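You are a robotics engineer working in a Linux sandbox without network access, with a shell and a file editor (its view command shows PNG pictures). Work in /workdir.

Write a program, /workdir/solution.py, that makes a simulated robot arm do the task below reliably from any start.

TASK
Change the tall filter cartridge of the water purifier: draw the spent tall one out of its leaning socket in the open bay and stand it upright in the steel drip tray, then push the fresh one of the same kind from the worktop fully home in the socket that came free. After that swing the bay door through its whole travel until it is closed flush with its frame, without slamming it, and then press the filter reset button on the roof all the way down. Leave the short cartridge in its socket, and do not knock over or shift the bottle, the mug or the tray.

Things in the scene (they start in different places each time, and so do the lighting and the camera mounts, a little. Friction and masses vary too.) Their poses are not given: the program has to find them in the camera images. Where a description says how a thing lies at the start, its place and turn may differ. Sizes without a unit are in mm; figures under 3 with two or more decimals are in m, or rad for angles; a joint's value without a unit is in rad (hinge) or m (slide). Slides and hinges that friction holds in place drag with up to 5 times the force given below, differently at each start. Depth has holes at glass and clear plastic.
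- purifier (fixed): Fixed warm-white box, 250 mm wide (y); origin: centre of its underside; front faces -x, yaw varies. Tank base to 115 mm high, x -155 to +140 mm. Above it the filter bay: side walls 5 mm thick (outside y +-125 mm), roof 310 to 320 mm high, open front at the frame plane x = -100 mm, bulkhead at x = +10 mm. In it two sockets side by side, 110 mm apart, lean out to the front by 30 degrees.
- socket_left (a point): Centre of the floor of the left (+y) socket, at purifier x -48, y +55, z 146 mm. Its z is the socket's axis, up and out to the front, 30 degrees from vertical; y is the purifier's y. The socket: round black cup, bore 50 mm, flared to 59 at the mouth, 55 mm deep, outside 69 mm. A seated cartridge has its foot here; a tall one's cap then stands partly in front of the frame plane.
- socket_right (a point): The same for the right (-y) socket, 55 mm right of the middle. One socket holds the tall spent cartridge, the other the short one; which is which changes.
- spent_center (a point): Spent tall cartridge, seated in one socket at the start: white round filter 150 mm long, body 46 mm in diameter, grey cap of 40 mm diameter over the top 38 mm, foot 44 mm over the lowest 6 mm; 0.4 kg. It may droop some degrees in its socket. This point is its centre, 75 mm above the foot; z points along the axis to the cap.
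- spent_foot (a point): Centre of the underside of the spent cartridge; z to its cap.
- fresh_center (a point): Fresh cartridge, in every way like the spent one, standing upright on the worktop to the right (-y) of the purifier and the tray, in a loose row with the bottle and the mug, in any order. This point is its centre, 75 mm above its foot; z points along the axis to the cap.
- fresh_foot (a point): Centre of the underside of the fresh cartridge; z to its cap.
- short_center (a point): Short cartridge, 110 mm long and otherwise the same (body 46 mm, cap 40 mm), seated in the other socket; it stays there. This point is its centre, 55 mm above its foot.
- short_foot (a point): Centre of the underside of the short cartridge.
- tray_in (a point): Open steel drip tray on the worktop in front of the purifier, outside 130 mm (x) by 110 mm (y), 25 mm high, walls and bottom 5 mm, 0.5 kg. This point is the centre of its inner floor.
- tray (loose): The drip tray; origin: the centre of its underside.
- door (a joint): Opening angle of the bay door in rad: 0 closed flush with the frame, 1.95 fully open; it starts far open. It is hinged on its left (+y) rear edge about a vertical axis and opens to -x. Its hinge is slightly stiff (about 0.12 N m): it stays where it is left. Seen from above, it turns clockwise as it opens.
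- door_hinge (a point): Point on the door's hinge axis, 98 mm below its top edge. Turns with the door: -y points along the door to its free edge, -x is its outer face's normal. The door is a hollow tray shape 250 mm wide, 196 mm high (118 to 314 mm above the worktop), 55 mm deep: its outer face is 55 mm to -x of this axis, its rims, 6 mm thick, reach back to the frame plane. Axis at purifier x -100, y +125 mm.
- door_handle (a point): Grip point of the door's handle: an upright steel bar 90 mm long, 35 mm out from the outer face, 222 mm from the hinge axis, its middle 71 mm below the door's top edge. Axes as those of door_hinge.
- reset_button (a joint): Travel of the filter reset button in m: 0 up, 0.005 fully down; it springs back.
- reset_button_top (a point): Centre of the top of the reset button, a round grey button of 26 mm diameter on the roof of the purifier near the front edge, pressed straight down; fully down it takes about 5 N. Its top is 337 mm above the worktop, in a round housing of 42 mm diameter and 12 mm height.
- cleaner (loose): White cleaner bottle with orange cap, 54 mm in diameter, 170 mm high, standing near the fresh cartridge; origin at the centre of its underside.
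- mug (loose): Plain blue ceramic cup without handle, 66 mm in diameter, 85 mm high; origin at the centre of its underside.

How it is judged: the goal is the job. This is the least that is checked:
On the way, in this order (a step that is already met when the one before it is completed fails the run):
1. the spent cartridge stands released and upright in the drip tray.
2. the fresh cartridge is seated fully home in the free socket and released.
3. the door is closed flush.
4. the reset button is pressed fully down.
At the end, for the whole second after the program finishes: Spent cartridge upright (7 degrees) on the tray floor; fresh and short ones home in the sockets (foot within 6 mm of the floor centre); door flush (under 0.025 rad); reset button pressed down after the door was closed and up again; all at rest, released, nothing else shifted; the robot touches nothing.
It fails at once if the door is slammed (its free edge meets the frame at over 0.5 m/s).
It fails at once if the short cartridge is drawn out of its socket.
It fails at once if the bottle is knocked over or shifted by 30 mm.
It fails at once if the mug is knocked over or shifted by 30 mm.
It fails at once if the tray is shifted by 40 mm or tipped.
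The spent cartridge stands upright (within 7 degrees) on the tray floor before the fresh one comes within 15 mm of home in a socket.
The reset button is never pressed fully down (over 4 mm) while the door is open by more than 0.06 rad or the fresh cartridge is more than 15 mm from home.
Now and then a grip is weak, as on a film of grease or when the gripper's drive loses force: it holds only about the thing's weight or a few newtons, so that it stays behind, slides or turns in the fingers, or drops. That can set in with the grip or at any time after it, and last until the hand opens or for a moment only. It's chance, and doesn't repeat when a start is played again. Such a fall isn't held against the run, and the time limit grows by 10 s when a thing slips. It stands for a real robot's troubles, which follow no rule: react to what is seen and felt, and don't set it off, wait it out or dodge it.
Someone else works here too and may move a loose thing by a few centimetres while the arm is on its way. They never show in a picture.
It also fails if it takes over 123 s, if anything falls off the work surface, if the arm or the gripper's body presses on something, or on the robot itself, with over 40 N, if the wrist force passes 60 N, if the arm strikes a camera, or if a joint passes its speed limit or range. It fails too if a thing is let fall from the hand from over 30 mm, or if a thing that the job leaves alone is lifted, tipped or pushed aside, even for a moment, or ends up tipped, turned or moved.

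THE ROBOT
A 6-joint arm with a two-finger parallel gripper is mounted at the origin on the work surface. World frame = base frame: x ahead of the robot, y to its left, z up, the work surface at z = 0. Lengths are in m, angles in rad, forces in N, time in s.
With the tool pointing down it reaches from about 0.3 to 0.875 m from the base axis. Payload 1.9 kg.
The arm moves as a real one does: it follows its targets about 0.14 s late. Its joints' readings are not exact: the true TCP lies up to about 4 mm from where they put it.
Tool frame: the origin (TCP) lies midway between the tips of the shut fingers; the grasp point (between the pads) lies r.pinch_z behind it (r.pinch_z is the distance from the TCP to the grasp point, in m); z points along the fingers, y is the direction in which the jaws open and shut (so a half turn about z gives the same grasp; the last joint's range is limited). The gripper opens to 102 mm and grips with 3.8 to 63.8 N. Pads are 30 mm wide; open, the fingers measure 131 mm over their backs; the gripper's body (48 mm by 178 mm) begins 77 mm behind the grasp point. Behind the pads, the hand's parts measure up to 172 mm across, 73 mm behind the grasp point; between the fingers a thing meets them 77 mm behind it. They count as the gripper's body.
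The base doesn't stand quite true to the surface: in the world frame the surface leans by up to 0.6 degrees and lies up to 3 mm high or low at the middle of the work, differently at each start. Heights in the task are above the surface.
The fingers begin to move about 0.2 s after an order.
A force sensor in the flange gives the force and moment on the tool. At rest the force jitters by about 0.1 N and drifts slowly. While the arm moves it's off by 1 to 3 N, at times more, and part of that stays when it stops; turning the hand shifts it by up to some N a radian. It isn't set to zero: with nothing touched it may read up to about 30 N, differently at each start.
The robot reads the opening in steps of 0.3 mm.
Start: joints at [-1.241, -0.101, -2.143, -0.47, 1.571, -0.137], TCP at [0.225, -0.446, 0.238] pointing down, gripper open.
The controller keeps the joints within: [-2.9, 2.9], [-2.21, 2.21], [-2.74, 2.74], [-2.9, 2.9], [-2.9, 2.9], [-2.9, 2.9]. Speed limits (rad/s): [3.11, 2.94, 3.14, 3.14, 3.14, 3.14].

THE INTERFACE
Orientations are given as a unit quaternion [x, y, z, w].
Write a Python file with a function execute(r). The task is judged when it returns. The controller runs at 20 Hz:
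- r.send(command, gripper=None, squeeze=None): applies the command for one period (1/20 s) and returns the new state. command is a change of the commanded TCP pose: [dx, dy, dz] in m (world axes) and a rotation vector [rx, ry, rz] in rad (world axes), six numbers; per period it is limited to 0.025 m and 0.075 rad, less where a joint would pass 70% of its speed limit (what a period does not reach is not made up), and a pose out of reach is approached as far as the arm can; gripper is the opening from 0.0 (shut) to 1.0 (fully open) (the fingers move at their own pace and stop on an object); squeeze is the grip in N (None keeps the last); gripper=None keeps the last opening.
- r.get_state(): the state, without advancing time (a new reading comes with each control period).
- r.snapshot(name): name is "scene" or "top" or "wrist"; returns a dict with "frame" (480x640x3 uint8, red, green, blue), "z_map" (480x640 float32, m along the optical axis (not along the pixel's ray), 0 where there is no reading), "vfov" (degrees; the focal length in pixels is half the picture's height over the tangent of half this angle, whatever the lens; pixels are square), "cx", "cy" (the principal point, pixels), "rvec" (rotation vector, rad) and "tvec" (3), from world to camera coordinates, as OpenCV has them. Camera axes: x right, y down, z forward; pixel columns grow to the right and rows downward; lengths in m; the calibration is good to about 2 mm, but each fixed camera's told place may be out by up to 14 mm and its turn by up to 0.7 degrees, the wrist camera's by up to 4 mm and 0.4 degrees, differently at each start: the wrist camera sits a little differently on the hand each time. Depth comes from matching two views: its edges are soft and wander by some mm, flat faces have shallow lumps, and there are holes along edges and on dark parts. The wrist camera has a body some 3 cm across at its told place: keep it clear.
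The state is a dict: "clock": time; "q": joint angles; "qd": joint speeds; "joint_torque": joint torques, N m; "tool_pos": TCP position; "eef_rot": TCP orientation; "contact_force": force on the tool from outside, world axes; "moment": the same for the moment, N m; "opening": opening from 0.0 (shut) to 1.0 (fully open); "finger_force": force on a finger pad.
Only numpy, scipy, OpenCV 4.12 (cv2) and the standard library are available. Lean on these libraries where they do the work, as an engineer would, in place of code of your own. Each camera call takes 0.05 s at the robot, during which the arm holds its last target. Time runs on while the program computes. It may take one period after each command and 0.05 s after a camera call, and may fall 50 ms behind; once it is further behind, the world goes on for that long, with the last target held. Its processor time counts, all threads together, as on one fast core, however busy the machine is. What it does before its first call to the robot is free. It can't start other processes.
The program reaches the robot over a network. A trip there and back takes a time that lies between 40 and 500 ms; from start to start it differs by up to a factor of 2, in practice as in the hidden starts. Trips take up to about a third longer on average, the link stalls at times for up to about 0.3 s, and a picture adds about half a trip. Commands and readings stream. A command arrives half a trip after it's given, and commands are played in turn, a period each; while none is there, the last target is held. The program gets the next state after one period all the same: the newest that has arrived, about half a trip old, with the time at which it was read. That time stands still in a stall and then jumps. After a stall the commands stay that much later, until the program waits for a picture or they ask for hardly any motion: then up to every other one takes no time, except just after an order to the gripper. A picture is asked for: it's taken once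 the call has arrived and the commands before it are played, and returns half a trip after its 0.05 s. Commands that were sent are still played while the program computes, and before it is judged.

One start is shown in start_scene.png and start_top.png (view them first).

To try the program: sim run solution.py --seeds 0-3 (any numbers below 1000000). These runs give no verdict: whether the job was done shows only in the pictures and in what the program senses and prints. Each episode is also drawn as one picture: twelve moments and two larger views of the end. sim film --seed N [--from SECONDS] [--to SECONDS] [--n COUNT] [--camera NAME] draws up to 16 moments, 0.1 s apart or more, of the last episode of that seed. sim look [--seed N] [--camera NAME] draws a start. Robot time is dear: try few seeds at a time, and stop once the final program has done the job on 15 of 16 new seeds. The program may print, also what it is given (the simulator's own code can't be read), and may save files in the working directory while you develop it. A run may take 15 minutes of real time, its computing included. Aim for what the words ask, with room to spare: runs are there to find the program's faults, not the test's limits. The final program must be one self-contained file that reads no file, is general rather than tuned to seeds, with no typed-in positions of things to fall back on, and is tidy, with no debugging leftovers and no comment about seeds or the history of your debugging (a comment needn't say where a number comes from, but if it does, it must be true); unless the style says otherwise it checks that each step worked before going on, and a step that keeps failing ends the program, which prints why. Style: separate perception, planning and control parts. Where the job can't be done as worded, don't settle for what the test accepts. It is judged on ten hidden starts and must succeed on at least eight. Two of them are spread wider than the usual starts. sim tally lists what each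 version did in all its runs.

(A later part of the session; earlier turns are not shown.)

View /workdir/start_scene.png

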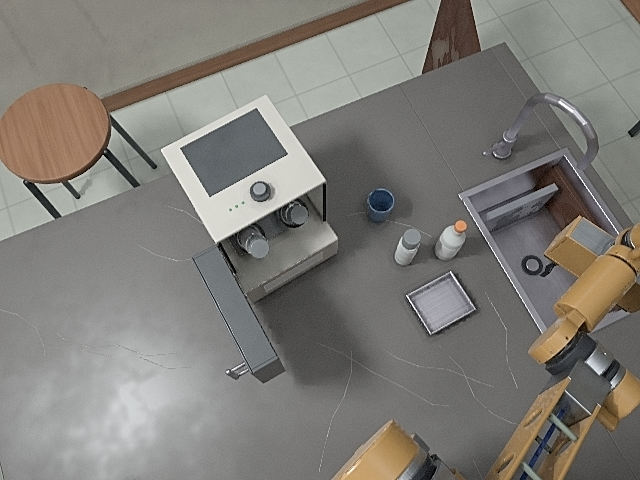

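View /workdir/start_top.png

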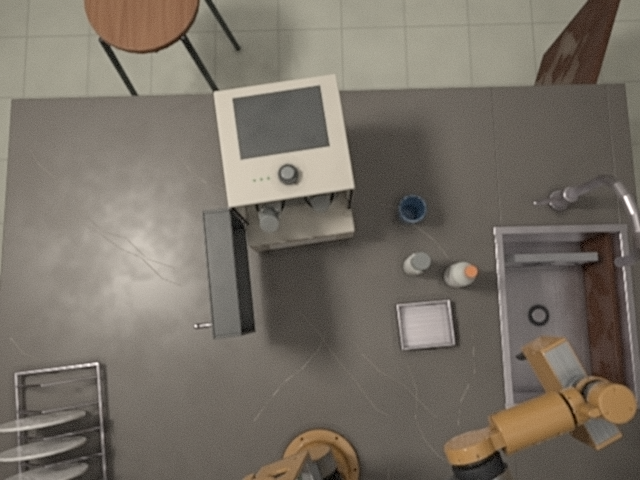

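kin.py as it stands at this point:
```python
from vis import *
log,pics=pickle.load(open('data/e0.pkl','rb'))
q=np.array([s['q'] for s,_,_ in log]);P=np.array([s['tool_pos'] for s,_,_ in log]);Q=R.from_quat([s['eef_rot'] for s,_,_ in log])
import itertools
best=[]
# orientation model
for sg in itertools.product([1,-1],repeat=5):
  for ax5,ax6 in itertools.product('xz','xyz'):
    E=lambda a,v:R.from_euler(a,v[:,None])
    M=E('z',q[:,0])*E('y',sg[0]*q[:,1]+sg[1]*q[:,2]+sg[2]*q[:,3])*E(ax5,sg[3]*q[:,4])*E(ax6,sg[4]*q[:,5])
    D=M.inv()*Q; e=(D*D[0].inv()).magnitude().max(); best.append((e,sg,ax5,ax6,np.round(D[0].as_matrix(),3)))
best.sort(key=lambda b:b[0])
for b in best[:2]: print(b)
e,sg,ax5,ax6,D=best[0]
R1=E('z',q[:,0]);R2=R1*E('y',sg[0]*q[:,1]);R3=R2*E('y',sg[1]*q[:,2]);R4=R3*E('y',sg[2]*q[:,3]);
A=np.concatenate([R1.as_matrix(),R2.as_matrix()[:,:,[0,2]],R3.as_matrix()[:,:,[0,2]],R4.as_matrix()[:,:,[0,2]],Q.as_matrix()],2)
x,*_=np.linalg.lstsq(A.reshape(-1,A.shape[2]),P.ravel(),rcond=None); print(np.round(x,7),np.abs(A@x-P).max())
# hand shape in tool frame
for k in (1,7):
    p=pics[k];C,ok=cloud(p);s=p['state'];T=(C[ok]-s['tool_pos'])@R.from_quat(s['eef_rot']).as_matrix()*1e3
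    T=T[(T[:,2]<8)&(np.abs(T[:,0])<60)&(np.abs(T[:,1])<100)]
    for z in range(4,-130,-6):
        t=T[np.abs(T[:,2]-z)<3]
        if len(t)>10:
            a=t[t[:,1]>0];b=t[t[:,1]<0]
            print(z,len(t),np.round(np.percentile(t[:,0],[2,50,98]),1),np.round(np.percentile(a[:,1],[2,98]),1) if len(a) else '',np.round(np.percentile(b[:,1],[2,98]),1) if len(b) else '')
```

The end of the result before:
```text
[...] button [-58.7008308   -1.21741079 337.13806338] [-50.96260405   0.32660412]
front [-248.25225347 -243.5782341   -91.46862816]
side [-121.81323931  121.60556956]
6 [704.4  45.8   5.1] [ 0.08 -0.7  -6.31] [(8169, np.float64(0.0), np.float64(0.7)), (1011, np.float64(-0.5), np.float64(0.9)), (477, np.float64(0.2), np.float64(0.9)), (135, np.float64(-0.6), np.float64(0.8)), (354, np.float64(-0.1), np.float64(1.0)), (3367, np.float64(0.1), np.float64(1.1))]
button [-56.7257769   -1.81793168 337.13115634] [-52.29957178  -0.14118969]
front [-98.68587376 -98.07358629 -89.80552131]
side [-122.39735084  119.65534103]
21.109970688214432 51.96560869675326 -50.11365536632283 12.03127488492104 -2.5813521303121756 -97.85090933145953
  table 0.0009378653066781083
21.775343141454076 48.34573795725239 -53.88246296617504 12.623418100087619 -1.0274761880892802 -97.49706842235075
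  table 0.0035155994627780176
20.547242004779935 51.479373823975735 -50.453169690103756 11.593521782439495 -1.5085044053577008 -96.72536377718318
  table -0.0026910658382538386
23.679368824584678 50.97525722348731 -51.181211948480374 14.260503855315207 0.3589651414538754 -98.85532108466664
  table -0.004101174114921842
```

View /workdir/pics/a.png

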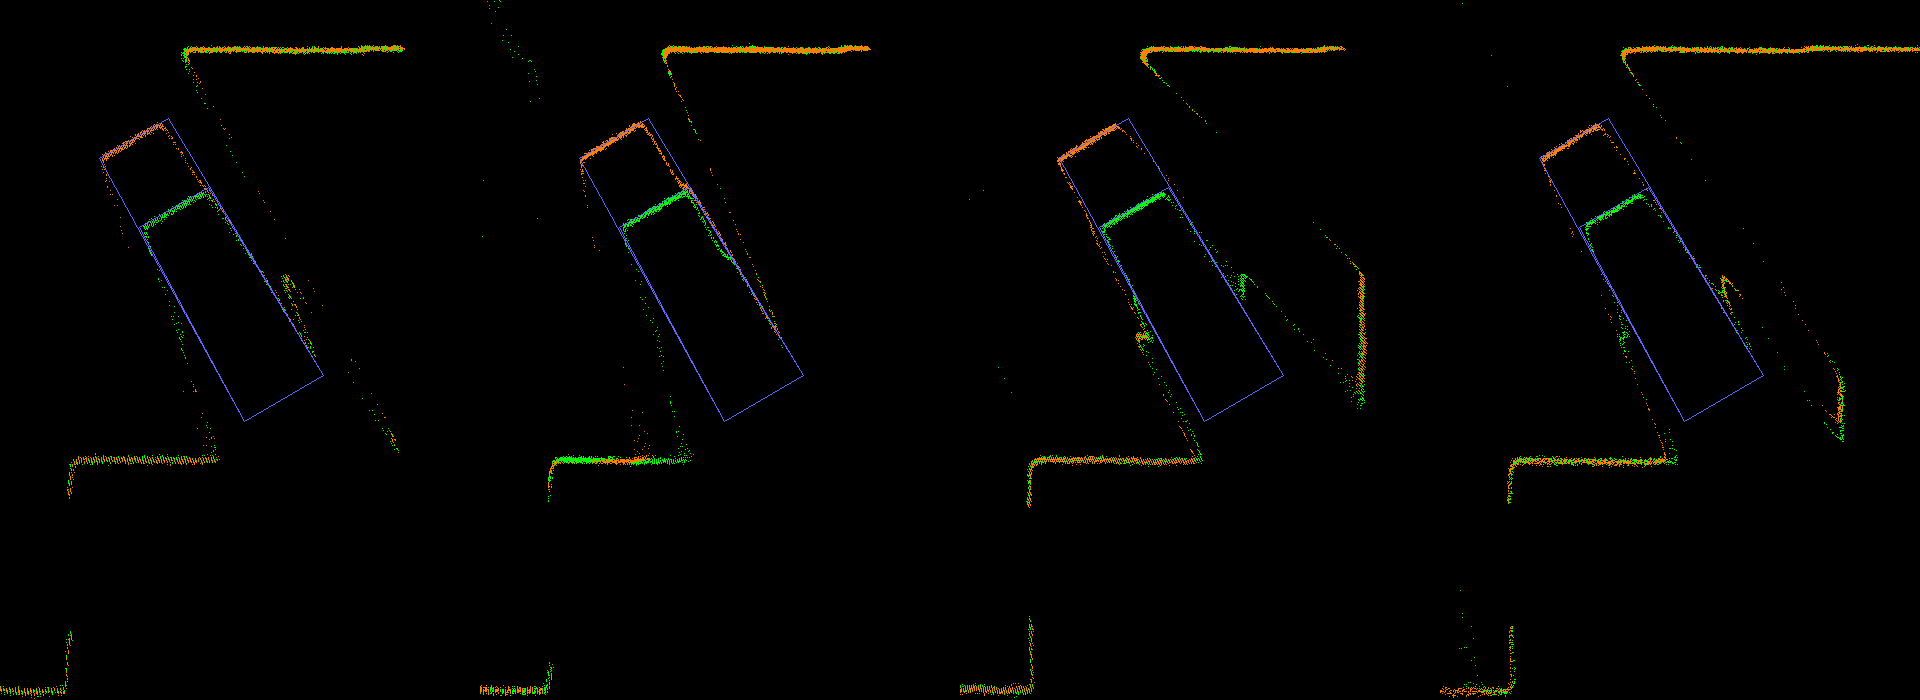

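```bash
cd /workdir; python3 -c "import scipy;print(scipy.__version__)"; cat > solution.py <<'E'
"""Change the tall filter cartridge of the water purifier, shut its door and press reset.

Parts: geometry, perception (pictures -> poses), planning (poses -> paths),
control (paths -> commands) and the job itself. Lengths are in m, angles in rad.
"""
from collections import namedtuple

import cv2
import numpy as np
from scipy import ndimage
from scipy.optimize import least_squares
from scipy.spatial.transform import Rotation

cv2.setNumThreads(1)

X, Y, Z = np.eye(3)

# Cartridges
LENGTH, SHORT_LENGTH, CAP_LENGTH = 0.150, 0.110, 0.038
BODY_RADIUS, CAP_RADIUS = 0.023, 0.020
GRIP_DEPTH = 0.030                      # finger tips below the top of the cap

# Purifier, in its own frame
ROOF_Z, BUTTON_Z, BUTTON_TRAVEL = 0.320, 0.337, 0.005
FRAME_X, ROOF_MIDDLE_X = -0.100, 0.020
SOCKET_AXIS = np.array([-0.5, 0.0, np.sqrt(0.75)])
SOCKET_DEPTH = 0.055
SOCKET_FLOORS = {"left": np.array([-0.048, 0.055, 0.146]), "right": np.array([-0.048, -0.055, 0.146])}
HINGE = np.array([-0.100, 0.125, 0.0])
DOOR_WIDTH, DOOR_DEPTH, DOOR_TOP = 0.250, 0.055, 0.314
FACES = [                               # flat patches: (normal axis, low corner, high corner)
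    (2, (-0.092, -0.115, 0.320), (0.010, 0.115, 0.320)),     # roof
    (2, (-0.148, -0.110, 0.115), (-0.110, 0.110, 0.115)),    # tank top
    (2, (-0.330, -0.130, 0.000), (-0.175, 0.110, 0.000)),    # worktop in front
    (0, (0.010, -0.105, 0.215), (0.010, 0.105, 0.300)),      # bulkhead
    (0, (-0.155, -0.110, 0.010), (-0.155, 0.110, 0.105)),    # tank front
    (1, (-0.085, 0.120, 0.130), (0.000, 0.120, 0.300)),      # left wall
    (1, (-0.085, -0.120, 0.130), (0.000, -0.120, 0.300)),    # right wall
]

# Tray
TRAY_RIM = np.array([0.0625, 0.0525])   # half sizes to the middle of the wall
TRAY_FLOOR = 0.005

# Hand, in the tool frame
STROKE, FINGER_HALF_WIDTH, FINGER_THICKNESS = 0.102, 0.015, 0.0145
BODY_HALF_THICKNESS, BODY_HALF_WIDTH, PALM_Z = 0.024, 0.089, -0.0845
GRASP_OPENING = 0.066
SQUEEZE = 55.0

# Arm; the link lengths are fitted to the robot's own joint and TCP readings
SHOULDER_Y, SHOULDER_Z, UPPER_ARM, FOREARM, WRIST, HAND = 0.0683, 0.28703, 0.35608, 0.35913, 0.21122, 0.24
FLANGE = np.array([[0.0, -1.0, 0.0], [0.0, 0.0, -1.0], [1.0, 0.0, 0.0]])
JOINT_LIMITS = np.array([2.9, 2.21, 2.74, 2.9, 2.9, 2.9]) - 0.03
PERIOD = 0.05
JOINT_SPEED, TURN_SPEED = 1.6, 1.3
FAST, CARRY, SLOW = 0.40, 0.30, 0.10


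class Failure(Exception):
    """A step that could not be done."""


# ---------------------------------------------------------------- geometry

def unit(v):
    return v / np.linalg.norm(v)


def turn(axis, angle):
    return Rotation.from_rotvec(np.multiply.outer(angle, axis)).as_matrix()


def heading(angle):
    return np.array([np.cos(angle), np.sin(angle), 0.0])


def bearing(v):
    return np.arctan2(v[1], v[0])


def angle_between(a, b):
    return np.arccos(np.clip(unit(a) @ unit(b), -1.0, 1.0))


class Pose(namedtuple("Pose", "p R")):
    """A frame: its origin and a matrix whose columns are its axes."""

    @classmethod
    def along(cls, p, z, x_hint):
        z = unit(z)
        y = unit(np.cross(z, x_hint))
        return cls(np.asarray(p, float), np.column_stack([np.cross(y, z), y, z]))

    @property
    def z(self):
        return self.R[:, 2]

    def world(self, points):
        return np.asarray(points) @ self.R.T + self.p

    def local(self, points):
        return (points - self.p) @ self.R

    def shifted(self, offset):
        return Pose(self.p + offset, self.R)

    def backed(self, distance):
        return self.shifted(-distance * self.z)


class Cartridge(namedtuple("Cartridge", "top axis")):
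    """A tall cartridge: the centre of its cap's top and the direction from foot to cap."""

    @property
    def foot(self):
        return self.top - LENGTH * self.axis

    def seen_from(self, frame):
        return Cartridge(frame.local(self.top), self.axis @ frame.R)

    def carried_by(self, frame):
        return Cartridge(frame.world(self.top), frame.R @ self.axis)

    def coordinates(self, points):
        """Depth below the top and distance from the axis."""
        offset = self.top - points
        depth = offset @ self.axis
        return depth, np.linalg.norm(offset - depth[:, None] * self.axis, axis=1)

    def distance(self, points):
        """Signed distance from the surface."""
        depth, radius = self.coordinates(points)

        def cylinder(start, end, r):
            a, b = np.maximum(start - depth, depth - end), radius - r
            return np.minimum(np.maximum(a, b), 0) + np.hypot(np.maximum(a, 0), np.maximum(b, 0))

        return np.minimum(cylinder(0, LENGTH, CAP_RADIUS), cylinder(CAP_LENGTH, LENGTH, BODY_RADIUS))


def within(points, low, high):
    return ((points > low) & (points < high)).all(axis=1)


def thinned(points, count):
    return points[::len(points) // count + 1]


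def socket_pose(purifier, side):
    return Pose.along(purifier.world(SOCKET_FLOORS[side]), purifier.R @ SOCKET_AXIS, purifier.R[:, 0])


def door_pose(purifier, angle):
    return Pose(purifier.world(HINGE), purifier.R @ turn(Z, -angle))


# -------------------------------------------------------------- perception

def unproject(picture):
    """Camera pose, and the world points and colours of the pixels away from depth edges."""
    depth = picture["z_map"]
    focal = depth.shape[0] / 2 / np.tan(np.radians(picture["vfov"]) / 2)
    jump = cv2.morphologyEx(depth, cv2.MORPH_GRADIENT, np.ones((3, 3), np.uint8))
    v, u = (2 * index for index in np.nonzero((jump < 0.05 * depth)[::2, ::2]))
    z = depth[v, u]
    rotation = Rotation.from_rotvec(picture["rvec"]).as_matrix().T
    camera = Pose(-rotation @ picture["tvec"], rotation)
    rays = np.column_stack([(u - picture["cx"]) / focal * z, (v - picture["cy"]) / focal * z, z])
    return camera, camera.world(rays), picture["frame"][v, u]


def on_hand(local, opening, margin):
    """Which points, given in the tool frame, lie on the gripper."""
    x, y, z = np.abs(local[:, 0]), np.abs(local[:, 1]), local[:, 2]
    body = (z < PALM_Z + 0.008 + margin) & (x < BODY_HALF_THICKNESS + margin) & (y < BODY_HALF_WIDTH + margin)
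    fingers = ((z < margin) & (x < FINGER_HALF_WIDTH + margin)
               & (y > opening / 2 - margin) & (y < opening / 2 + 0.018 + margin))
    return (body | fingers) & (z > -HAND)


def mount_error(local):
    """Shift, in the tool frame, that puts the open hand as the wrist camera sees it where it is."""
    face = local[within(local, (0.012, -0.04, -0.116), (0.036, 0.04, -0.103)), 0]
    pads = local[within(local, (-0.009, -0.058, -0.026), (0.008, 0.058, -0.012)), 1]
    left, right = pads[pads > 0.044], pads[pads < -0.044]
    if min(len(face), len(left), len(right)) < 8:
        return np.zeros(3)
    return np.array([BODY_HALF_THICKNESS - np.median(face), -(np.median(left) + np.median(right)) / 2, 0.0])


def fit_worktop(points):
    """The worktop as a frame over the base, z up."""
    sample = thinned(points[np.abs(points[:, 2]) < 0.035], 3000)
    if len(sample) < 200:
        return Pose(np.zeros(3), np.eye(3))
    design = np.column_stack([sample[:, :2], np.ones(len(sample))])
    plane = np.array([0.0, 0.0, np.median(sample[:, 2])])
    for band in (0.015, 0.008, 0.005, 0.003):
        near = np.abs(design @ plane - sample[:, 2]) < band
        plane = np.linalg.lstsq(design[near], sample[near, 2], rcond=None)[0]
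    return Pose.along(plane[2] * Z, np.array([-plane[0], -plane[1], 1.0]), X)


class View:
    """One picture as a point cloud, without the hand."""

    def __init__(self, camera, points, colours, tool):
        self.camera, self.points, self.colours, self.tool = camera, points, colours, tool
        self.worktop = fit_worktop(points)
        self.height = (points - self.worktop.p) @ self.worktop.z

    def on_worktop(self, xy):
        """The point of the worktop at the given x and y."""
        normal = self.worktop.z
        return np.array([xy[0], xy[1], self.worktop.p[2] - normal[:2] @ xy[:2] / normal[2]])


class Grid:
    """A top-down raster of the arm's reach."""

    def __init__(self, cell, low=(0.05, -0.75), high=(1.0, 0.6)):
        self.cell, self.low = cell, np.asarray(low)
        self.shape = tuple(np.ceil((np.asarray(high) - self.low) / cell).astype(int))

    def cells(self, points):
        index = np.floor((points[:, :2] - self.low) / self.cell).astype(int)
        return tuple(np.clip(index, 0, np.array(self.shape) - 1).T)

    def position(self, index):
        return self.low + (np.asarray(index) + 0.5) * self.cell

    def occupancy(self, points):
        image = np.zeros(self.shape, np.uint8)
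        image[self.cells(points)] = 1
        image[[0, -1]] = image[:, [0, -1]] = 0
        return image


def clusters(points, cell, least):
    """Groups of points that hang together seen from above, the largest first."""
    grid = Grid(cell)
    labels = ndimage.label(grid.occupancy(points), np.ones((3, 3)))[0][grid.cells(points)]
    sizes = np.bincount(labels, minlength=1)
    return [points[labels == k] for k in np.argsort(-sizes) if k and sizes[k] >= least]


def find_purifier(view):
    """Rough pose of the purifier from its roof, as a fixed camera sees it."""
    grid = Grid(0.005)
    level = grid.occupancy(view.points[np.abs(view.height - ROOF_Z) < 0.025])
    level = cv2.morphologyEx(level, cv2.MORPH_CLOSE, np.ones((3, 3), np.uint8))
    level = cv2.morphologyEx(level, cv2.MORPH_OPEN, cv2.getStructuringElement(cv2.MORPH_ELLIPSE, (21, 21)))
    labels, count = ndimage.label(level)
    for k in range(1, count + 1):
        outline = grid.position(np.argwhere(labels == k)).astype(np.float32)
        centre, size, degrees = cv2.minAreaRect(outline)
        if 0.21 < min(size) and max(size) < 0.29:
            yaw = np.radians((degrees + 45) % 90 - 45)
            return Pose(np.array([*centre, 0.0]) - ROOF_MIDDLE_X * heading(yaw), turn(Z, yaw))
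    return None


def refine_purifier(view, rough, bands=(0.03, 0.02, 0.01, 0.005, 0.003)):
    """Fit the purifier's flat faces to a wrist view of the open bay."""
    points = thinned(view.points[within(rough.local(view.points), (-0.36, -0.17, -0.04), (0.05, 0.17, 0.36))], 15000)
    normals = np.eye(3)
    pose = rough
    for band in bands:
        local = pose.local(points)
        rows, gaps, support = [], [], np.zeros(3)
        for axis, low, high in FACES:
            normal = normals[axis]
            patch = thinned(local[within(local, low - band * normal, high + band * normal)], 300)
            gap = low[axis] - patch[:, axis]
            if len(patch):
                flat = np.abs(gap - np.median(gap)) < max(0.003, band / 3)
                patch, gap = patch[flat], gap[flat]
            rows.append(np.hstack([np.tile(normal, (len(patch), 1)), np.cross(patch, normal)]))
            gaps.append(gap)
            support[axis] += len(patch)
        if support.min() < 15:
            return None
        rows, gaps = np.vstack(rows), np.concatenate(gaps)
        step = least_squares(lambda s: rows @ s - gaps, np.zeros(6), jac=lambda s: rows.copy(),
                             loss="soft_l1", f_scale=0.001, max_nfev=15).x
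        rotation = pose.R @ Rotation.from_rotvec(-step[3:]).as_matrix()
        pose = Pose(pose.p - rotation @ step[:3], rotation)
    return pose if np.median(np.abs(rows @ step - gaps)) < 0.0015 else None


def disc_centre(xy, radius):
    """Centre of a disc of known radius from points that fill it, or None if they don't."""
    if len(xy) < 20:
        return None
    xy = xy[np.linalg.norm(xy - np.median(xy, axis=0), axis=1) < 1.4 * radius]
    if len(xy) < 20:
        return None
    (centre, size, _) = cv2.minAreaRect(xy.astype(np.float32))
    return np.array(centre) if min(size) > 1.4 * radius else None


def find_cap(view, socket):
    """Top of the cap of what stands in a socket, in the socket's frame; None if it is empty."""
    local = socket.local(view.points)
    local = local[within(local, (-0.036, -0.032, SOCKET_DEPTH + 0.02), (0.026, 0.032, 0.215))]
    core = local[np.linalg.norm(local[:, :2], axis=1) < 0.015, 2]
    if len(core) < 20:
        return None
    level = np.percentile(core, 75)
    centre = disc_centre(local[np.abs(local[:, 2] - level) < 0.003, :2], CAP_RADIUS)
    if centre is None:
        return None
    return np.append(centre, np.median(core[np.abs(core - level) < 0.003]))


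def find_button(view, purifier):
    """Centre of the reset button's top."""
    local = purifier.local(view.points)
    top = local[within(local, (FRAME_X, -0.11, BUTTON_Z - 0.002), (0.03, 0.11, BUTTON_Z + 0.004))]
    centre = disc_centre(top[:, :2], 0.013)
    return None if centre is None else np.append(centre, np.median(top[:, 2]))


def find_door_angle(view, purifier):
    """Opening angle of the door from its top rim."""
    local = purifier.local(view.points) - HINGE
    top = local[(np.abs(local[:, 2] - DOOR_TOP) < 0.003) & (np.linalg.norm(local[:, :2], axis=1) < 0.26)]
    top = thinned(top[(top[:, 0] < -0.003) | (top[:, 1] > 0.003)], 2500)
    angles = np.arange(-0.06, 2.1, 0.004)[:, None]
    out = -top[:, 0] * np.cos(angles) + top[:, 1] * np.sin(angles)
    along = -top[:, 0] * np.sin(angles) - top[:, 1] * np.cos(angles)
    score = ((out > 0) & (out < DOOR_DEPTH) & (along > 0)).sum(axis=1)
    if score.max() < 60:
        return None
    return angles[score >= 0.99 * score.max(), 0].mean()


def find_tray(view):
    """Centre of the tray's floor, from its rim."""
    grid = Grid(0.004, (0.15, -0.6), (0.8, 0.3))
    rim_points = view.points[(view.height > 0.012) & (view.height < 0.030)]
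    tall = cv2.dilate(grid.occupancy(view.points[view.height > 0.035]), np.ones((3, 3), np.uint8))
    rim_points = rim_points[tall[grid.cells(rim_points)] == 0]
    rim = cv2.dilate(grid.occupancy(rim_points), np.ones((2, 2), np.uint8)).astype(np.float32)

    def rim_gap(xy, yaw):
        return (np.abs(xy @ turn(Z, yaw)[:2, :2]) - TRAY_RIM).max(axis=-1)

    offsets = np.moveaxis(np.mgrid[-25:26, -25:26], 0, -1) * grid.cell
    best = (0.0, None)
    for yaw in np.radians(np.arange(0, 180, 6)):
        gap = rim_gap(offsets, yaw)
        wall, floor = np.abs(gap) < 0.004, gap < -0.012
        score = cv2.filter2D(rim, -1, (wall / wall.sum() - floor / floor.sum()).astype(np.float32))
        index = np.unravel_index(score.argmax(), score.shape)
        if score[index] > best[0]:
            best = (score[index], np.append(grid.position(index), yaw))
    if best[0] < 0.42:
        return None
    near = thinned(rim_points[np.abs(rim_gap(rim_points[:, :2] - best[1][:2], best[1][2])) < 0.01, :2], 500)
    fit = least_squares(lambda s: rim_gap(near - s[:2], s[2]), best[1], loss="soft_l1", f_scale=0.002, max_nfev=15).x
    return view.on_worktop(fit) + TRAY_FLOOR * Z


def fit_cartridge(points, guess, bands=(0.010, 0.004)):
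    """Fit the cartridge's shape to the points about a guess; also gives the number of points on it."""
    for band in bands:
        near = thinned(points[np.abs(guess.distance(points)) < band], 600)
        if len(near) < 40:
            return guess, 0
        frame = Pose.along(guess.top, guess.axis, np.eye(3)[np.abs(guess.axis).argmin()])

        def varied(s):
            return Cartridge(frame.world(s[:3]), unit(frame.R @ (s[3], s[4], 0.1)))

        guess = varied(least_squares(lambda s: varied(s).distance(near), np.zeros(5),
                                     loss="cauchy", f_scale=0.001, max_nfev=12).x)
    return guess, np.count_nonzero(np.abs(guess.distance(points)) < 0.002)


def find_standing(view, floor=0.0):
    """Cartridges that stand upright at the given height over the worktop."""
    found = []
    for group in clusters(view.points[np.abs(view.height - floor - LENGTH) < 0.005], 0.005, 20):
        centre = disc_centre(group[:, :2], CAP_RADIUS)
        if centre is None or np.ptp(group[:, :2], axis=0).max() > 2.6 * CAP_RADIUS:
            continue
        over = np.linalg.norm(view.points[:, :2] - centre, axis=1) < 0.75 * CAP_RADIUS
        if over.sum() >= 10 and np.mean(np.abs(view.height[over] - floor - LENGTH) < 0.005) > 0.8:
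            found.append(Cartridge(np.append(centre, np.median(view.points[over, 2])), view.worktop.z))
    return found


def find_held(view):
    """The cartridge between the fingers, in the tool frame; None if there is none."""
    local = view.tool.local(view.points)
    local = local[within(local, (-0.16, -0.027, PALM_Z), (0.16, 0.027, 0.16))]
    if np.count_nonzero(within(local, (-0.03, -0.015, -0.06), (0.03, 0.015, 0.01))) < 60:
        return None
    sample = thinned(local, 400)
    guesses = [Cartridge(np.array([x, 0.0, -0.0115]) + reach * axis, axis)
               for axis in -turn(Y, np.radians(np.arange(-70, 71, 10))) @ Z
               for reach in np.arange(-0.01, 0.05, 0.008) for x in (-0.008, 0.0, 0.008)]
    guess = min(guesses, key=lambda c: np.minimum(np.abs(c.distance(sample)), 0.006).sum())
    held, support = fit_cartridge(local, guess)
    return held if support > 200 else None


# ---------------------------------------------------------------- planning

def forward(q):
    """TCP positions and orientations for rows of joint angles."""
    pitch = np.cumsum(q[:, 1:4] * (1, -1, 1), axis=1)
    links = np.array([UPPER_ARM, FOREARM, WRIST])
    wrist = np.column_stack([np.sin(pitch) @ links, np.full(len(q), SHOULDER_Y), SHOULDER_Z + np.cos(pitch) @ links])
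    base = turn(Z, q[:, 0])
    rotation = base @ Rotation.from_euler("YZY", np.column_stack([pitch[:, 2], q[:, 4], -q[:, 5]])).as_matrix() @ FLANGE
    return np.einsum("nij,nj->ni", base, wrist) + HAND * rotation[:, :, 2], rotation


def inverse(position, rotation):
    """Joint angles, elbow up, for rows of TCP poses; NaN where there are none within the limits."""
    wrist = position - HAND * rotation[:, :, 2]
    radial = np.sqrt(np.maximum(wrist[:, 0] ** 2 + wrist[:, 1] ** 2 - SHOULDER_Y ** 2, 0))
    q1 = np.arctan2(wrist[:, 1], wrist[:, 0]) - np.arctan2(SHOULDER_Y, radial)
    pitch, q5, roll = Rotation.from_matrix(turn(Z, -q1) @ rotation @ FLANGE.T).as_euler("YZY").T
    pitch = (pitch + np.pi / 2) % (2 * np.pi) - np.pi / 2
    u, v = radial - WRIST * np.sin(pitch), wrist[:, 2] - SHOULDER_Z - WRIST * np.cos(pitch)
    cosine = (u * u + v * v - UPPER_ARM ** 2 - FOREARM ** 2) / (2 * UPPER_ARM * FOREARM)
    bend = np.arccos(np.clip(cosine, -1, 1))
    q2 = np.arctan2(u, v) - np.arctan2(FOREARM * np.sin(bend), UPPER_ARM + FOREARM * np.cos(bend))
    q = np.column_stack([q1, q2, -bend, pitch - q2 - bend, q5, -roll])
    q[(cosine > 0.985) | (np.abs(q) > JOINT_LIMITS).any(axis=1) | (np.sin(q5) < 0.3)] = np.nan
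    return q


def joints_at(pose):
    return inverse(pose.p[None], pose.R[None])[0]


def straight_line(start, goal):
    """Joint angles along a straight TCP line on which the last joint stays within its range."""
    spins = np.array([joints_at(start)[5], joints_at(goal)[5]])
    if np.isnan(spins).any():
        return np.full((2, 6), np.nan)
    share = np.linspace(0, 1, 16)
    first, last = start.R @ turn(Z, -spins[0]), goal.R @ turn(Z, -spins[1])
    swing = turn(Rotation.from_matrix(last @ first.T).as_rotvec(), share)
    rotation = swing @ first @ turn(Z, np.interp(share, (0, 1), spins))
    return inverse(start.p + share[:, None] * (goal.p - start.p), rotation)


def trajectory(start, legs, blend=6):
    """Joint targets, one a period, through (pose, speed) legs with rounded corners."""
    path, times = [joints_at(start)[None]], [[0.0]]
    for goal, speed in legs:
        q = straight_line(start, goal)
        if np.isnan(q).any():
            raise Failure("the arm cannot reach %s" % np.round(goal.p, 3))
        position, rotation = forward(q)
        turns = Rotation.from_matrix(rotation[1:] @ rotation[:-1].transpose(0, 2, 1)).magnitude()
        times.append(np.max([np.linalg.norm(np.diff(position, axis=0), axis=1) / speed, turns / TURN_SPEED,
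                             np.abs(np.diff(q, axis=0)).max(axis=1) / JOINT_SPEED], axis=0) + 1e-6)
        path.append(q[1:])
        start = goal
    path, times = np.vstack(path), np.cumsum(np.concatenate(times))
    ticks = np.arange(1 - blend // 2, np.ceil(times[-1] / PERIOD) + blend // 2 + 1) * PERIOD
    samples = np.column_stack([np.interp(ticks, times, joint) for joint in path.T])
    return ndimage.uniform_filter1d(samples, blend | 1, axis=0, mode="nearest")


def hand_clearance(pose, opening, points):
    """Least distance of the points from the fingers, the gripper's body and the camera."""
    local = pose.local(points)
    local[:, 1] = np.abs(local[:, 1])
    boxes = [((-FINGER_HALF_WIDTH, opening / 2, PALM_Z), (FINGER_HALF_WIDTH, opening / 2 + FINGER_THICKNESS, 0)),
             ((-BODY_HALF_THICKNESS, 0, -HAND), (BODY_HALF_THICKNESS, BODY_HALF_WIDTH, PALM_Z)),
             ((-0.05, 0, -HAND - 0.05), (0.095, 0.05, -0.15))]
    return min(np.linalg.norm(local - np.clip(local, low, high), axis=1).min(initial=1.0) for low, high in boxes)


def downward(position, yaw, tilt=0.0):
    """Tool pose pointing down, the camera's side toward the yaw, the fingers tilted that way."""
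    return Pose.along(position, np.sin(tilt) * heading(yaw) - np.cos(tilt) * Z, heading(yaw))


def top_grasp(cartridge, view):
    """Grasp from above, the jaws turned so as to keep clear of the neighbours."""
    near = view.points[(view.height > 0.09) & (np.linalg.norm(view.points[:, :2] - cartridge.top[:2], axis=1) < 0.16)]
    near = thinned(near[cartridge.distance(near) > 0.008], 1500)
    tips, outward = cartridge.top - GRIP_DEPTH * cartridge.axis, bearing(cartridge.top)
    now = bearing(view.tool.R[:, 0])
    options = [(Pose.along(tips, -cartridge.axis, heading(yaw)), abs(yaw - now))
               for yaw in outward + np.radians(np.arange(-90, 91, 10))]
    return max(options, key=lambda o: min(hand_clearance(o[0], GRASP_OPENING, near), 0.03) - 0.004 * o[1])[0]


def tool_for(held, target, x_hint):
    """Tool pose that brings a held cartridge (tool frame) to the target (world)."""
    in_hand = Pose.along(held.top, -held.axis, X)
    wanted = Pose.along(target.top, -target.axis, x_hint)
    rotation = wanted.R @ in_hand.R.T
    return Pose(wanted.p - rotation @ in_hand.p, rotation)


def bay_hint(socket, side):
    """Tool x at a socket; at the left one the hand is twisted to lift its end over the door."""
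    return socket.R @ heading(-0.22 if side == "left" else 0.0)


def bay_view(purifier):
    return downward(purifier.world((-0.225, 0.0, 0.365)), bearing(purifier.R[:, 0]), 0.56)


def door_push(purifier, angle, gap=0.0):
    """Shut fingers flat against the door's outer face, short of the handle."""
    door = door_pose(purifier, angle)
    tips = door.world((-DOOR_DEPTH - FINGER_HALF_WIDTH - gap, -0.17, DOOR_TOP - 0.03))
    return Pose.along(tips, -door.z, door.R[:, 0])


# ----------------------------------------------------------------- control

class Robot:
    """Streams motions to the arm, works the gripper and takes pictures."""

    def __init__(self, link):
        self.link = link
        self.state = link.get_state()
        self.target = self.measured()
        self.mount_shift = None
        self.delay = 0.5

    def measured(self):
        return Pose(np.array(self.state["tool_pos"]), Rotation.from_quat(self.state["eef_rot"]).as_matrix())

    @property
    def opening(self):
        return self.state["opening"] * STROKE

    @property
    def force(self):
        return np.array(self.state["contact_force"])

    def step(self, pose):
        swing = Rotation.from_matrix(pose.R @ self.target.R.T).as_rotvec()
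        self.state = self.link.send(np.concatenate([pose.p - self.target.p, swing]))
        self.target = pose

    def wait(self, seconds):
        for _ in range(round(seconds / PERIOD)):
            self.step(self.target)

    def move(self, *legs, blend=6):
        """Follow (pose, speed) legs."""
        for position, rotation in zip(*forward(trajectory(self.target, legs, blend))):
            self.step(Pose(position, rotation))

    def settle(self):
        """Wait until the readings show the arm at rest after the last command."""
        self.wait(self.delay)
        for _ in range(20):
            if np.abs(self.state["qd"]).max() < 0.015:
                return
            self.step(self.target)

    def steady_force(self):
        readings = []
        for _ in range(3):
            self.step(self.target)
            readings.append(self.force)
        return np.mean(readings, axis=0)

    def fingers(self, opening, squeeze=SQUEEZE):
        self.state = self.link.send(np.zeros(6), gripper=opening / STROKE, squeeze=squeeze)

    def grip(self):
        self.fingers(0.0)
        for _ in range(40):
            self.step(self.target)
            if self.state["finger_force"] > 0.6 * SQUEEZE or self.opening < 0.02:
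                break

    def release(self):
        self.fingers(GRASP_OPENING)
        for _ in range(40):
            self.step(self.target)
            if self.opening > GRASP_OPENING - 0.008:
                break

    def press(self, direction, reach, force, rest):
        """Creep on until the push back, beyond the reading at rest, reaches the force."""
        start = self.target
        for travel in np.arange(0.0, reach, 0.0002):
            if (rest - self.force) @ direction > force:
                return True
            self.step(start.shifted(travel * direction))
        self.settle()
        return (rest - self.force) @ direction > force

    def survey(self, name):
        """Picture from a fixed camera."""
        picture = self.link.snapshot(name)
        self.state = self.link.get_state()
        return View(*unproject(picture), self.measured())

    def look(self):
        """Picture from the wrist camera, corrected for how it sits on the hand."""
        self.wait(0.25)
        camera, points, colours = unproject(self.link.snapshot("wrist"))
        self.state = self.link.get_state()
        if self.mount_shift is None:
            tool = self.measured()
            self.mount = Pose(tool.local(camera.p), tool.R.T @ camera.R)
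            self.mount_shift = mount_error(tool.local(points))
        rotation = camera.R @ self.mount.R.T
        tool = Pose(camera.p - rotation @ self.mount.p, rotation)
        points += tool.R @ self.mount_shift
        keep = ~on_hand(tool.local(points), self.opening, 0.003)
        return View(camera, points[keep], colours[keep], tool)


# --------------------------------------------------------------------- job

def execute(r):
    robot = Robot(r)
    say = lambda *a: print("%.1f" % robot.state["clock"], *a)
    mm = lambda v: np.round(np.asarray(v) * 1000, 1)
    robot.look()
    top = robot.survey("top")
    purifier = find_purifier(top)
    say("rough", mm(purifier.p), bearing(purifier.R[:, 0]), mm(robot.mount_shift))
    spot = purifier.world((-0.28, -0.28, 0.36))
    robot.move((robot.target.shifted(0.1 * Z), FAST), (downward(spot, bearing(spot), 0.35), FAST))
    view = robot.look()
    tray, fresh = find_tray(view), find_standing(view)
    say("tray", tray, "fresh", fresh)
    robot.move((bay_view(purifier), FAST))
    view = robot.look()
    purifier = refine_purifier(view, purifier)
    caps = {s: find_cap(view, socket_pose(purifier, s)) for s in SOCKET_FLOORS}
    button, door = find_button(view, purifier), find_door_angle(view, purifier)
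    say("fine", mm(purifier.p), bearing(purifier.R[:, 0]), caps, button, door)
    side = max(caps, key=lambda s: caps[s][2])
    socket = socket_pose(purifier, side)
    hint = bay_hint(socket, side)
    grasp = Pose.along(socket.world(caps[side]) - GRIP_DEPTH * socket.z, -socket.z, hint)
    robot.fingers(GRASP_OPENING)
    robot.move((grasp.backed(0.06), FAST), (grasp, SLOW))
    robot.wait(0.1)
    robot.grip()
    say("gripped", robot.opening, robot.state["finger_force"])
    robot.move((grasp.backed(0.075), 0.06))
    view = robot.look()
    held = find_held(view)
    say("held", held)
    stage = grasp.backed(0.075).shifted(purifier.R @ (-0.07, 0, 0.0))
    stand = Cartridge(tray + LENGTH * Z, Z)
    place = tool_for(held, stand, heading(bearing(tray)))
    robot.move((stage, CARRY), (place.shifted(0.2 * Z), CARRY), (place.shifted(0.05 * Z), CARRY))
    view = robot.look()
    held, tray2 = find_held(view), find_tray(view)
    say("held", held, "tray", tray2)
    if tray2 is not None:
        tray = tray2
    place = tool_for(held, Cartridge(tray + LENGTH * Z, Z), heading(bearing(tray)))
    rest = robot.steady_force()
    robot.move((place.shifted(0.004 * Z), SLOW))
    say("down", robot.press(-Z, 0.01, 4, rest), mm(robot.measured().p - place.p))
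    robot.release()
    robot.move((place.shifted(0.09 * Z), CARRY))
    view = robot.look()
    say("standing", find_standing(view, TRAY_FLOOR))
    fresh = fresh[0]
    grasp = top_grasp(fresh, view)
    robot.move((grasp.backed(0.09), FAST))
    view = robot.look()
    fresh = min(find_standing(view), key=lambda c: np.linalg.norm(c.top - fresh.top))
    say("fresh", fresh)
    grasp = top_grasp(fresh, view)
    robot.move((grasp.backed(0.05), FAST), (grasp, SLOW))
    robot.wait(0.1)
    robot.grip()
    robot.move((grasp.backed(0.03), SLOW))
    view = robot.look()
    held = find_held(view)
    say("held", held)
    home = Cartridge(socket.world(LENGTH * Z), socket.z)
    seat = tool_for(held, home, hint)
    before = seat.shifted(0.075 * socket.z)
    robot.move((grasp.backed(0.21), CARRY), (before.shifted(purifier.R @ (-0.07, 0, 0.0)), CARRY), (before, SLOW))
    view = robot.look()
    held = find_held(view)
    again = refine_purifier(view, purifier, (0.005, 0.003))
    say("held", held, None if again is None else mm(socket.local(socket_pose(again, side).p)))
    seat = tool_for(held, home, hint)
    rest = robot.steady_force()
    robot.move((seat.shifted(0.068 * socket.z), SLOW), (seat.shifted(0.005 * socket.z), 0.025))
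    say("seat", robot.press(-socket.z, 0.012, 8, rest), mm(socket.local(robot.measured().p) - socket.local(seat.p)))
    robot.release()
    robot.move((seat.backed(0.06), CARRY), (bay_view(purifier), FAST))
    view = robot.look()
    purifier = refine_purifier(view, purifier, (0.005, 0.003))
    door = find_door_angle(view, purifier)
    say({s: find_cap(view, socket_pose(purifier, s)) for s in SOCKET_FLOORS}, door)
    robot.fingers(0.0)
    start = door_push(purifier, door, 0.025)
    robot.move((start.shifted(0.09 * Z), FAST), (start, CARRY))
    angles = np.linspace(door, 0.12, 14)
    robot.move(*[(door_push(purifier, a), 0.06 if a == door else 0.14) for a in angles], (door_push(purifier, 0.03), 0.03))
    robot.settle()
    rest = robot.steady_force()
    say("door", robot.press(purifier.R[:, 0], 0.012, 6, rest), mm(door_push(purifier, 0).local(robot.measured().p)))
    robot.settle()
    away = door_push(purifier, 0, 0.02)
    touch = Pose.along(purifier.world(button), -purifier.z, purifier.R[:, 0])
    robot.move((away, SLOW), (away.shifted(0.1 * Z), CARRY), (Pose(purifier.world((-0.13, 0, 0.39)), touch.R), CARRY))
    view = robot.look()
    say("door", find_door_angle(view, purifier), find_button(view, purifier))
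    touch = Pose(purifier.world(find_button(view, purifier)), touch.R)
    robot.move((touch.backed(0.03), CARRY), (touch.backed(0.005), SLOW))
    robot.settle()
    rest = robot.steady_force()
    say("button", robot.press(touch.z, 0.016, 9, rest), mm(touch.local(robot.measured().p)))
    robot.settle()
    robot.move((touch.backed(0.05), SLOW))
    robot.settle()
E
cat > dev.py <<'E'
import numpy as np, pickle, os, traceback, time, glob
class Rec:
    def __init__(s,r): s.r=r; s.log=[]; s.pics=[]; s.pinch_z=r.pinch_z; s.cmd=np.zeros(3)
    def get_state(s): return s.r.get_state()
    def send(s,c,**k):
        st=s.r.send(c,**k); s.cmd=s.cmd+np.array(c[:3]); s.log.append((st,s.cmd,k)); return st
    def snapshot(s,n):
        p=s.r.snapshot(n); s.pics.append(dict(p,name=n,state=s.r.get_state())); return p
def execute(r):
    ns={'__name__':'sol'}; exec(compile(open('solution.py').read(),'solution.py','exec'),ns)
    rec=Rec(r)
    if os.path.exists('hook.py'): exec(open('hook.py').read(),ns)
    try: ns['execute'](rec)
    except Exception: print(traceback.format_exc())
    finally:
        top=[p for p in rec.pics if p['name']=='top'][0]
        name='data/r_%05d_%d.pkl'%(int(abs(top['tvec'][0])*1e5),len(glob.glob('data/r_*')))
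        pickle.dump((rec.log,rec.pics),open(name,'wb')); print(name)
E
cat > off.py <<'E'
import pickle,time,numpy as np
from solution import *
class Fake:
    def __init__(s,pics): s.pics=pics; s.k=0; s.st=pics[0]['state']
    def get_state(s): return s.st
    def send(s,*a,**k): return s.st
    def snapshot(s,n): s.st=s.pics[s.k]['state']; return s.pics[s.k]
def views(pics):
    f=Fake(pics); r=Robot(f); out=[]
    for k,p in enumerate(pics):
        f.k=k; out.append(r.look() if p.get('name','wrist')=='wrist' else r.survey('top'))
    return out
def T(f,*a):
    t=time.process_time(); x=f(*a); print(f.__name__,'%.0f ms'%((time.process_time()-t)*1e3),x); return x
np.set_printoptions(precision=4,suppress=True,linewidth=170)
E
cat > t2.py <<'E'
from off import *
import glob
log,pics=pickle.load(open('data/e0.pkl','rb'))
q=np.array([s['q'] for s,_,_ in log]); p,Rm=forward(q); print(np.abs(p-[s['tool_pos'] for s,_,_ in log]).max(), np.abs(inverse(p,Rm)-q)[~np.isnan(inverse(p,Rm))].max())
for f in sorted(glob.glob('data/g*'))[::-1]:
    d=pickle.load(open(f,'rb'))
    for n in ('scene','top'):
        v=View(*unproject(d[n]),None); P=find_purifier(v); print(P.p,bearing(P.R[:,0]),find_tray(v),find_standing(v))
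t=time.process_time();V=views(pics);print((time.process_time()-t)/9)
for k in (1,2): T(find_tray,V[k]); T(find_standing,V[k])
for k in (3,4,5):
    F=T(refine_purifier,V[k],P); 
    for s in SOCKET_FLOORS: T(find_cap,V[k],socket_pose(F,s))
    T(find_button,V[k],F); T(find_door_angle,V[k],F)
E
OMP_NUM_THREADS=1 python3 t2.py
```

```text
1.16.1
3.3306690738754696e-16 1.5751289161869408e-15
[0.679  0.0469 0.    ] 0.052583033814421705 [ 0.4479 -0.1996  0.001 ] []
[0.6814 0.0327 0.    ] 0.062418753510356854 [ 0.4461 -0.2127  0.005 ] []
[0.6808 0.0577 0.    ] -0.1243548423626505 [ 0.4087 -0.0879 -0.0105] []
[0.6969 0.0464 0.    ] -0.06241877015511366 [ 0.423  -0.0976  0.0124] []
[0.7058 0.1139 0.    ] 0.18534777271489256 [ 0.4294 -0.1443 -0.0015] []
[0.6912 0.1255 0.    ] 0.17219064173119464 [ 0.412  -0.1308 -0.0022] []
[0.6959 0.0418 0.    ] -0.11065700645388242 [ 0.4348 -0.2405  0.0113] []
[0.7077 0.0439 0.    ] -0.11942892645238543 [ 0.444  -0.2383  0.0091] []
0.010016959999999988
find_tray 62 ms [ 0.4391 -0.2422  0.0069]
find_standing 2 ms [Cartridge(top=array([ 0.4373, -0.4075,  0.1514]), axis=array([ 0.    , -0.0031,  1.    ]))]
find_tray 59 ms [ 0.44   -0.2419  0.007 ]
find_standing 3 ms [Cartridge(top=array([ 0.438 , -0.4081,  0.151 ]), axis=array([-0.0028, -0.0067,  1.    ]))]
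refine_purifier 26 ms Pose(p=array([0.7038, 0.0442, 0.0046]), R=array([[ 0.994 ,  0.1089, -0.0062],
       [-0.1089,  0.994 , -0.0033],
       [ 0.0058,  0.0039,  1.    ]]))
find_cap 2 ms [ 0.0001 -0.0011  0.1089]
find_cap 2 ms [-0.0019  0.0007  0.1495]
find_button 2 ms [-0.0522  0.0003  0.3397]
find_door_angle 27 ms 1.5980000000000014
refine_purifier 23 ms Pose(p=array([0.7035, 0.0435, 0.0049]), R=array([[ 0.9935,  0.1134, -0.0079],
       [-0.1134,  0.9935, -0.0028],
       [ 0.0076,  0.0037,  1.    ]]))
find_cap 2 ms [-0.0001 -0.0011  0.1091]
find_cap 2 ms [-0.0019  0.0001  0.1494]
find_button 2 ms [-0.0536 -0.0002  0.34  ]
find_door_angle 9 ms 1.5280000000000011
refine_purifier 27 ms Pose(p=array([0.7031, 0.043 , 0.0049]), R=array([[ 0.9938,  0.1106, -0.0076],
       [-0.1106,  0.9939,  0.0004],
       [ 0.0076,  0.0004,  1.    ]]))
find_cap 2 ms [-0.0018 -0.0009  0.1091]
find_cap 2 ms [-0.0038 -0.0011  0.1497]
find_button 2 ms [-0.0553  0.0005  0.34  ]
find_door_angle 4 ms 1.5400000000000014
```

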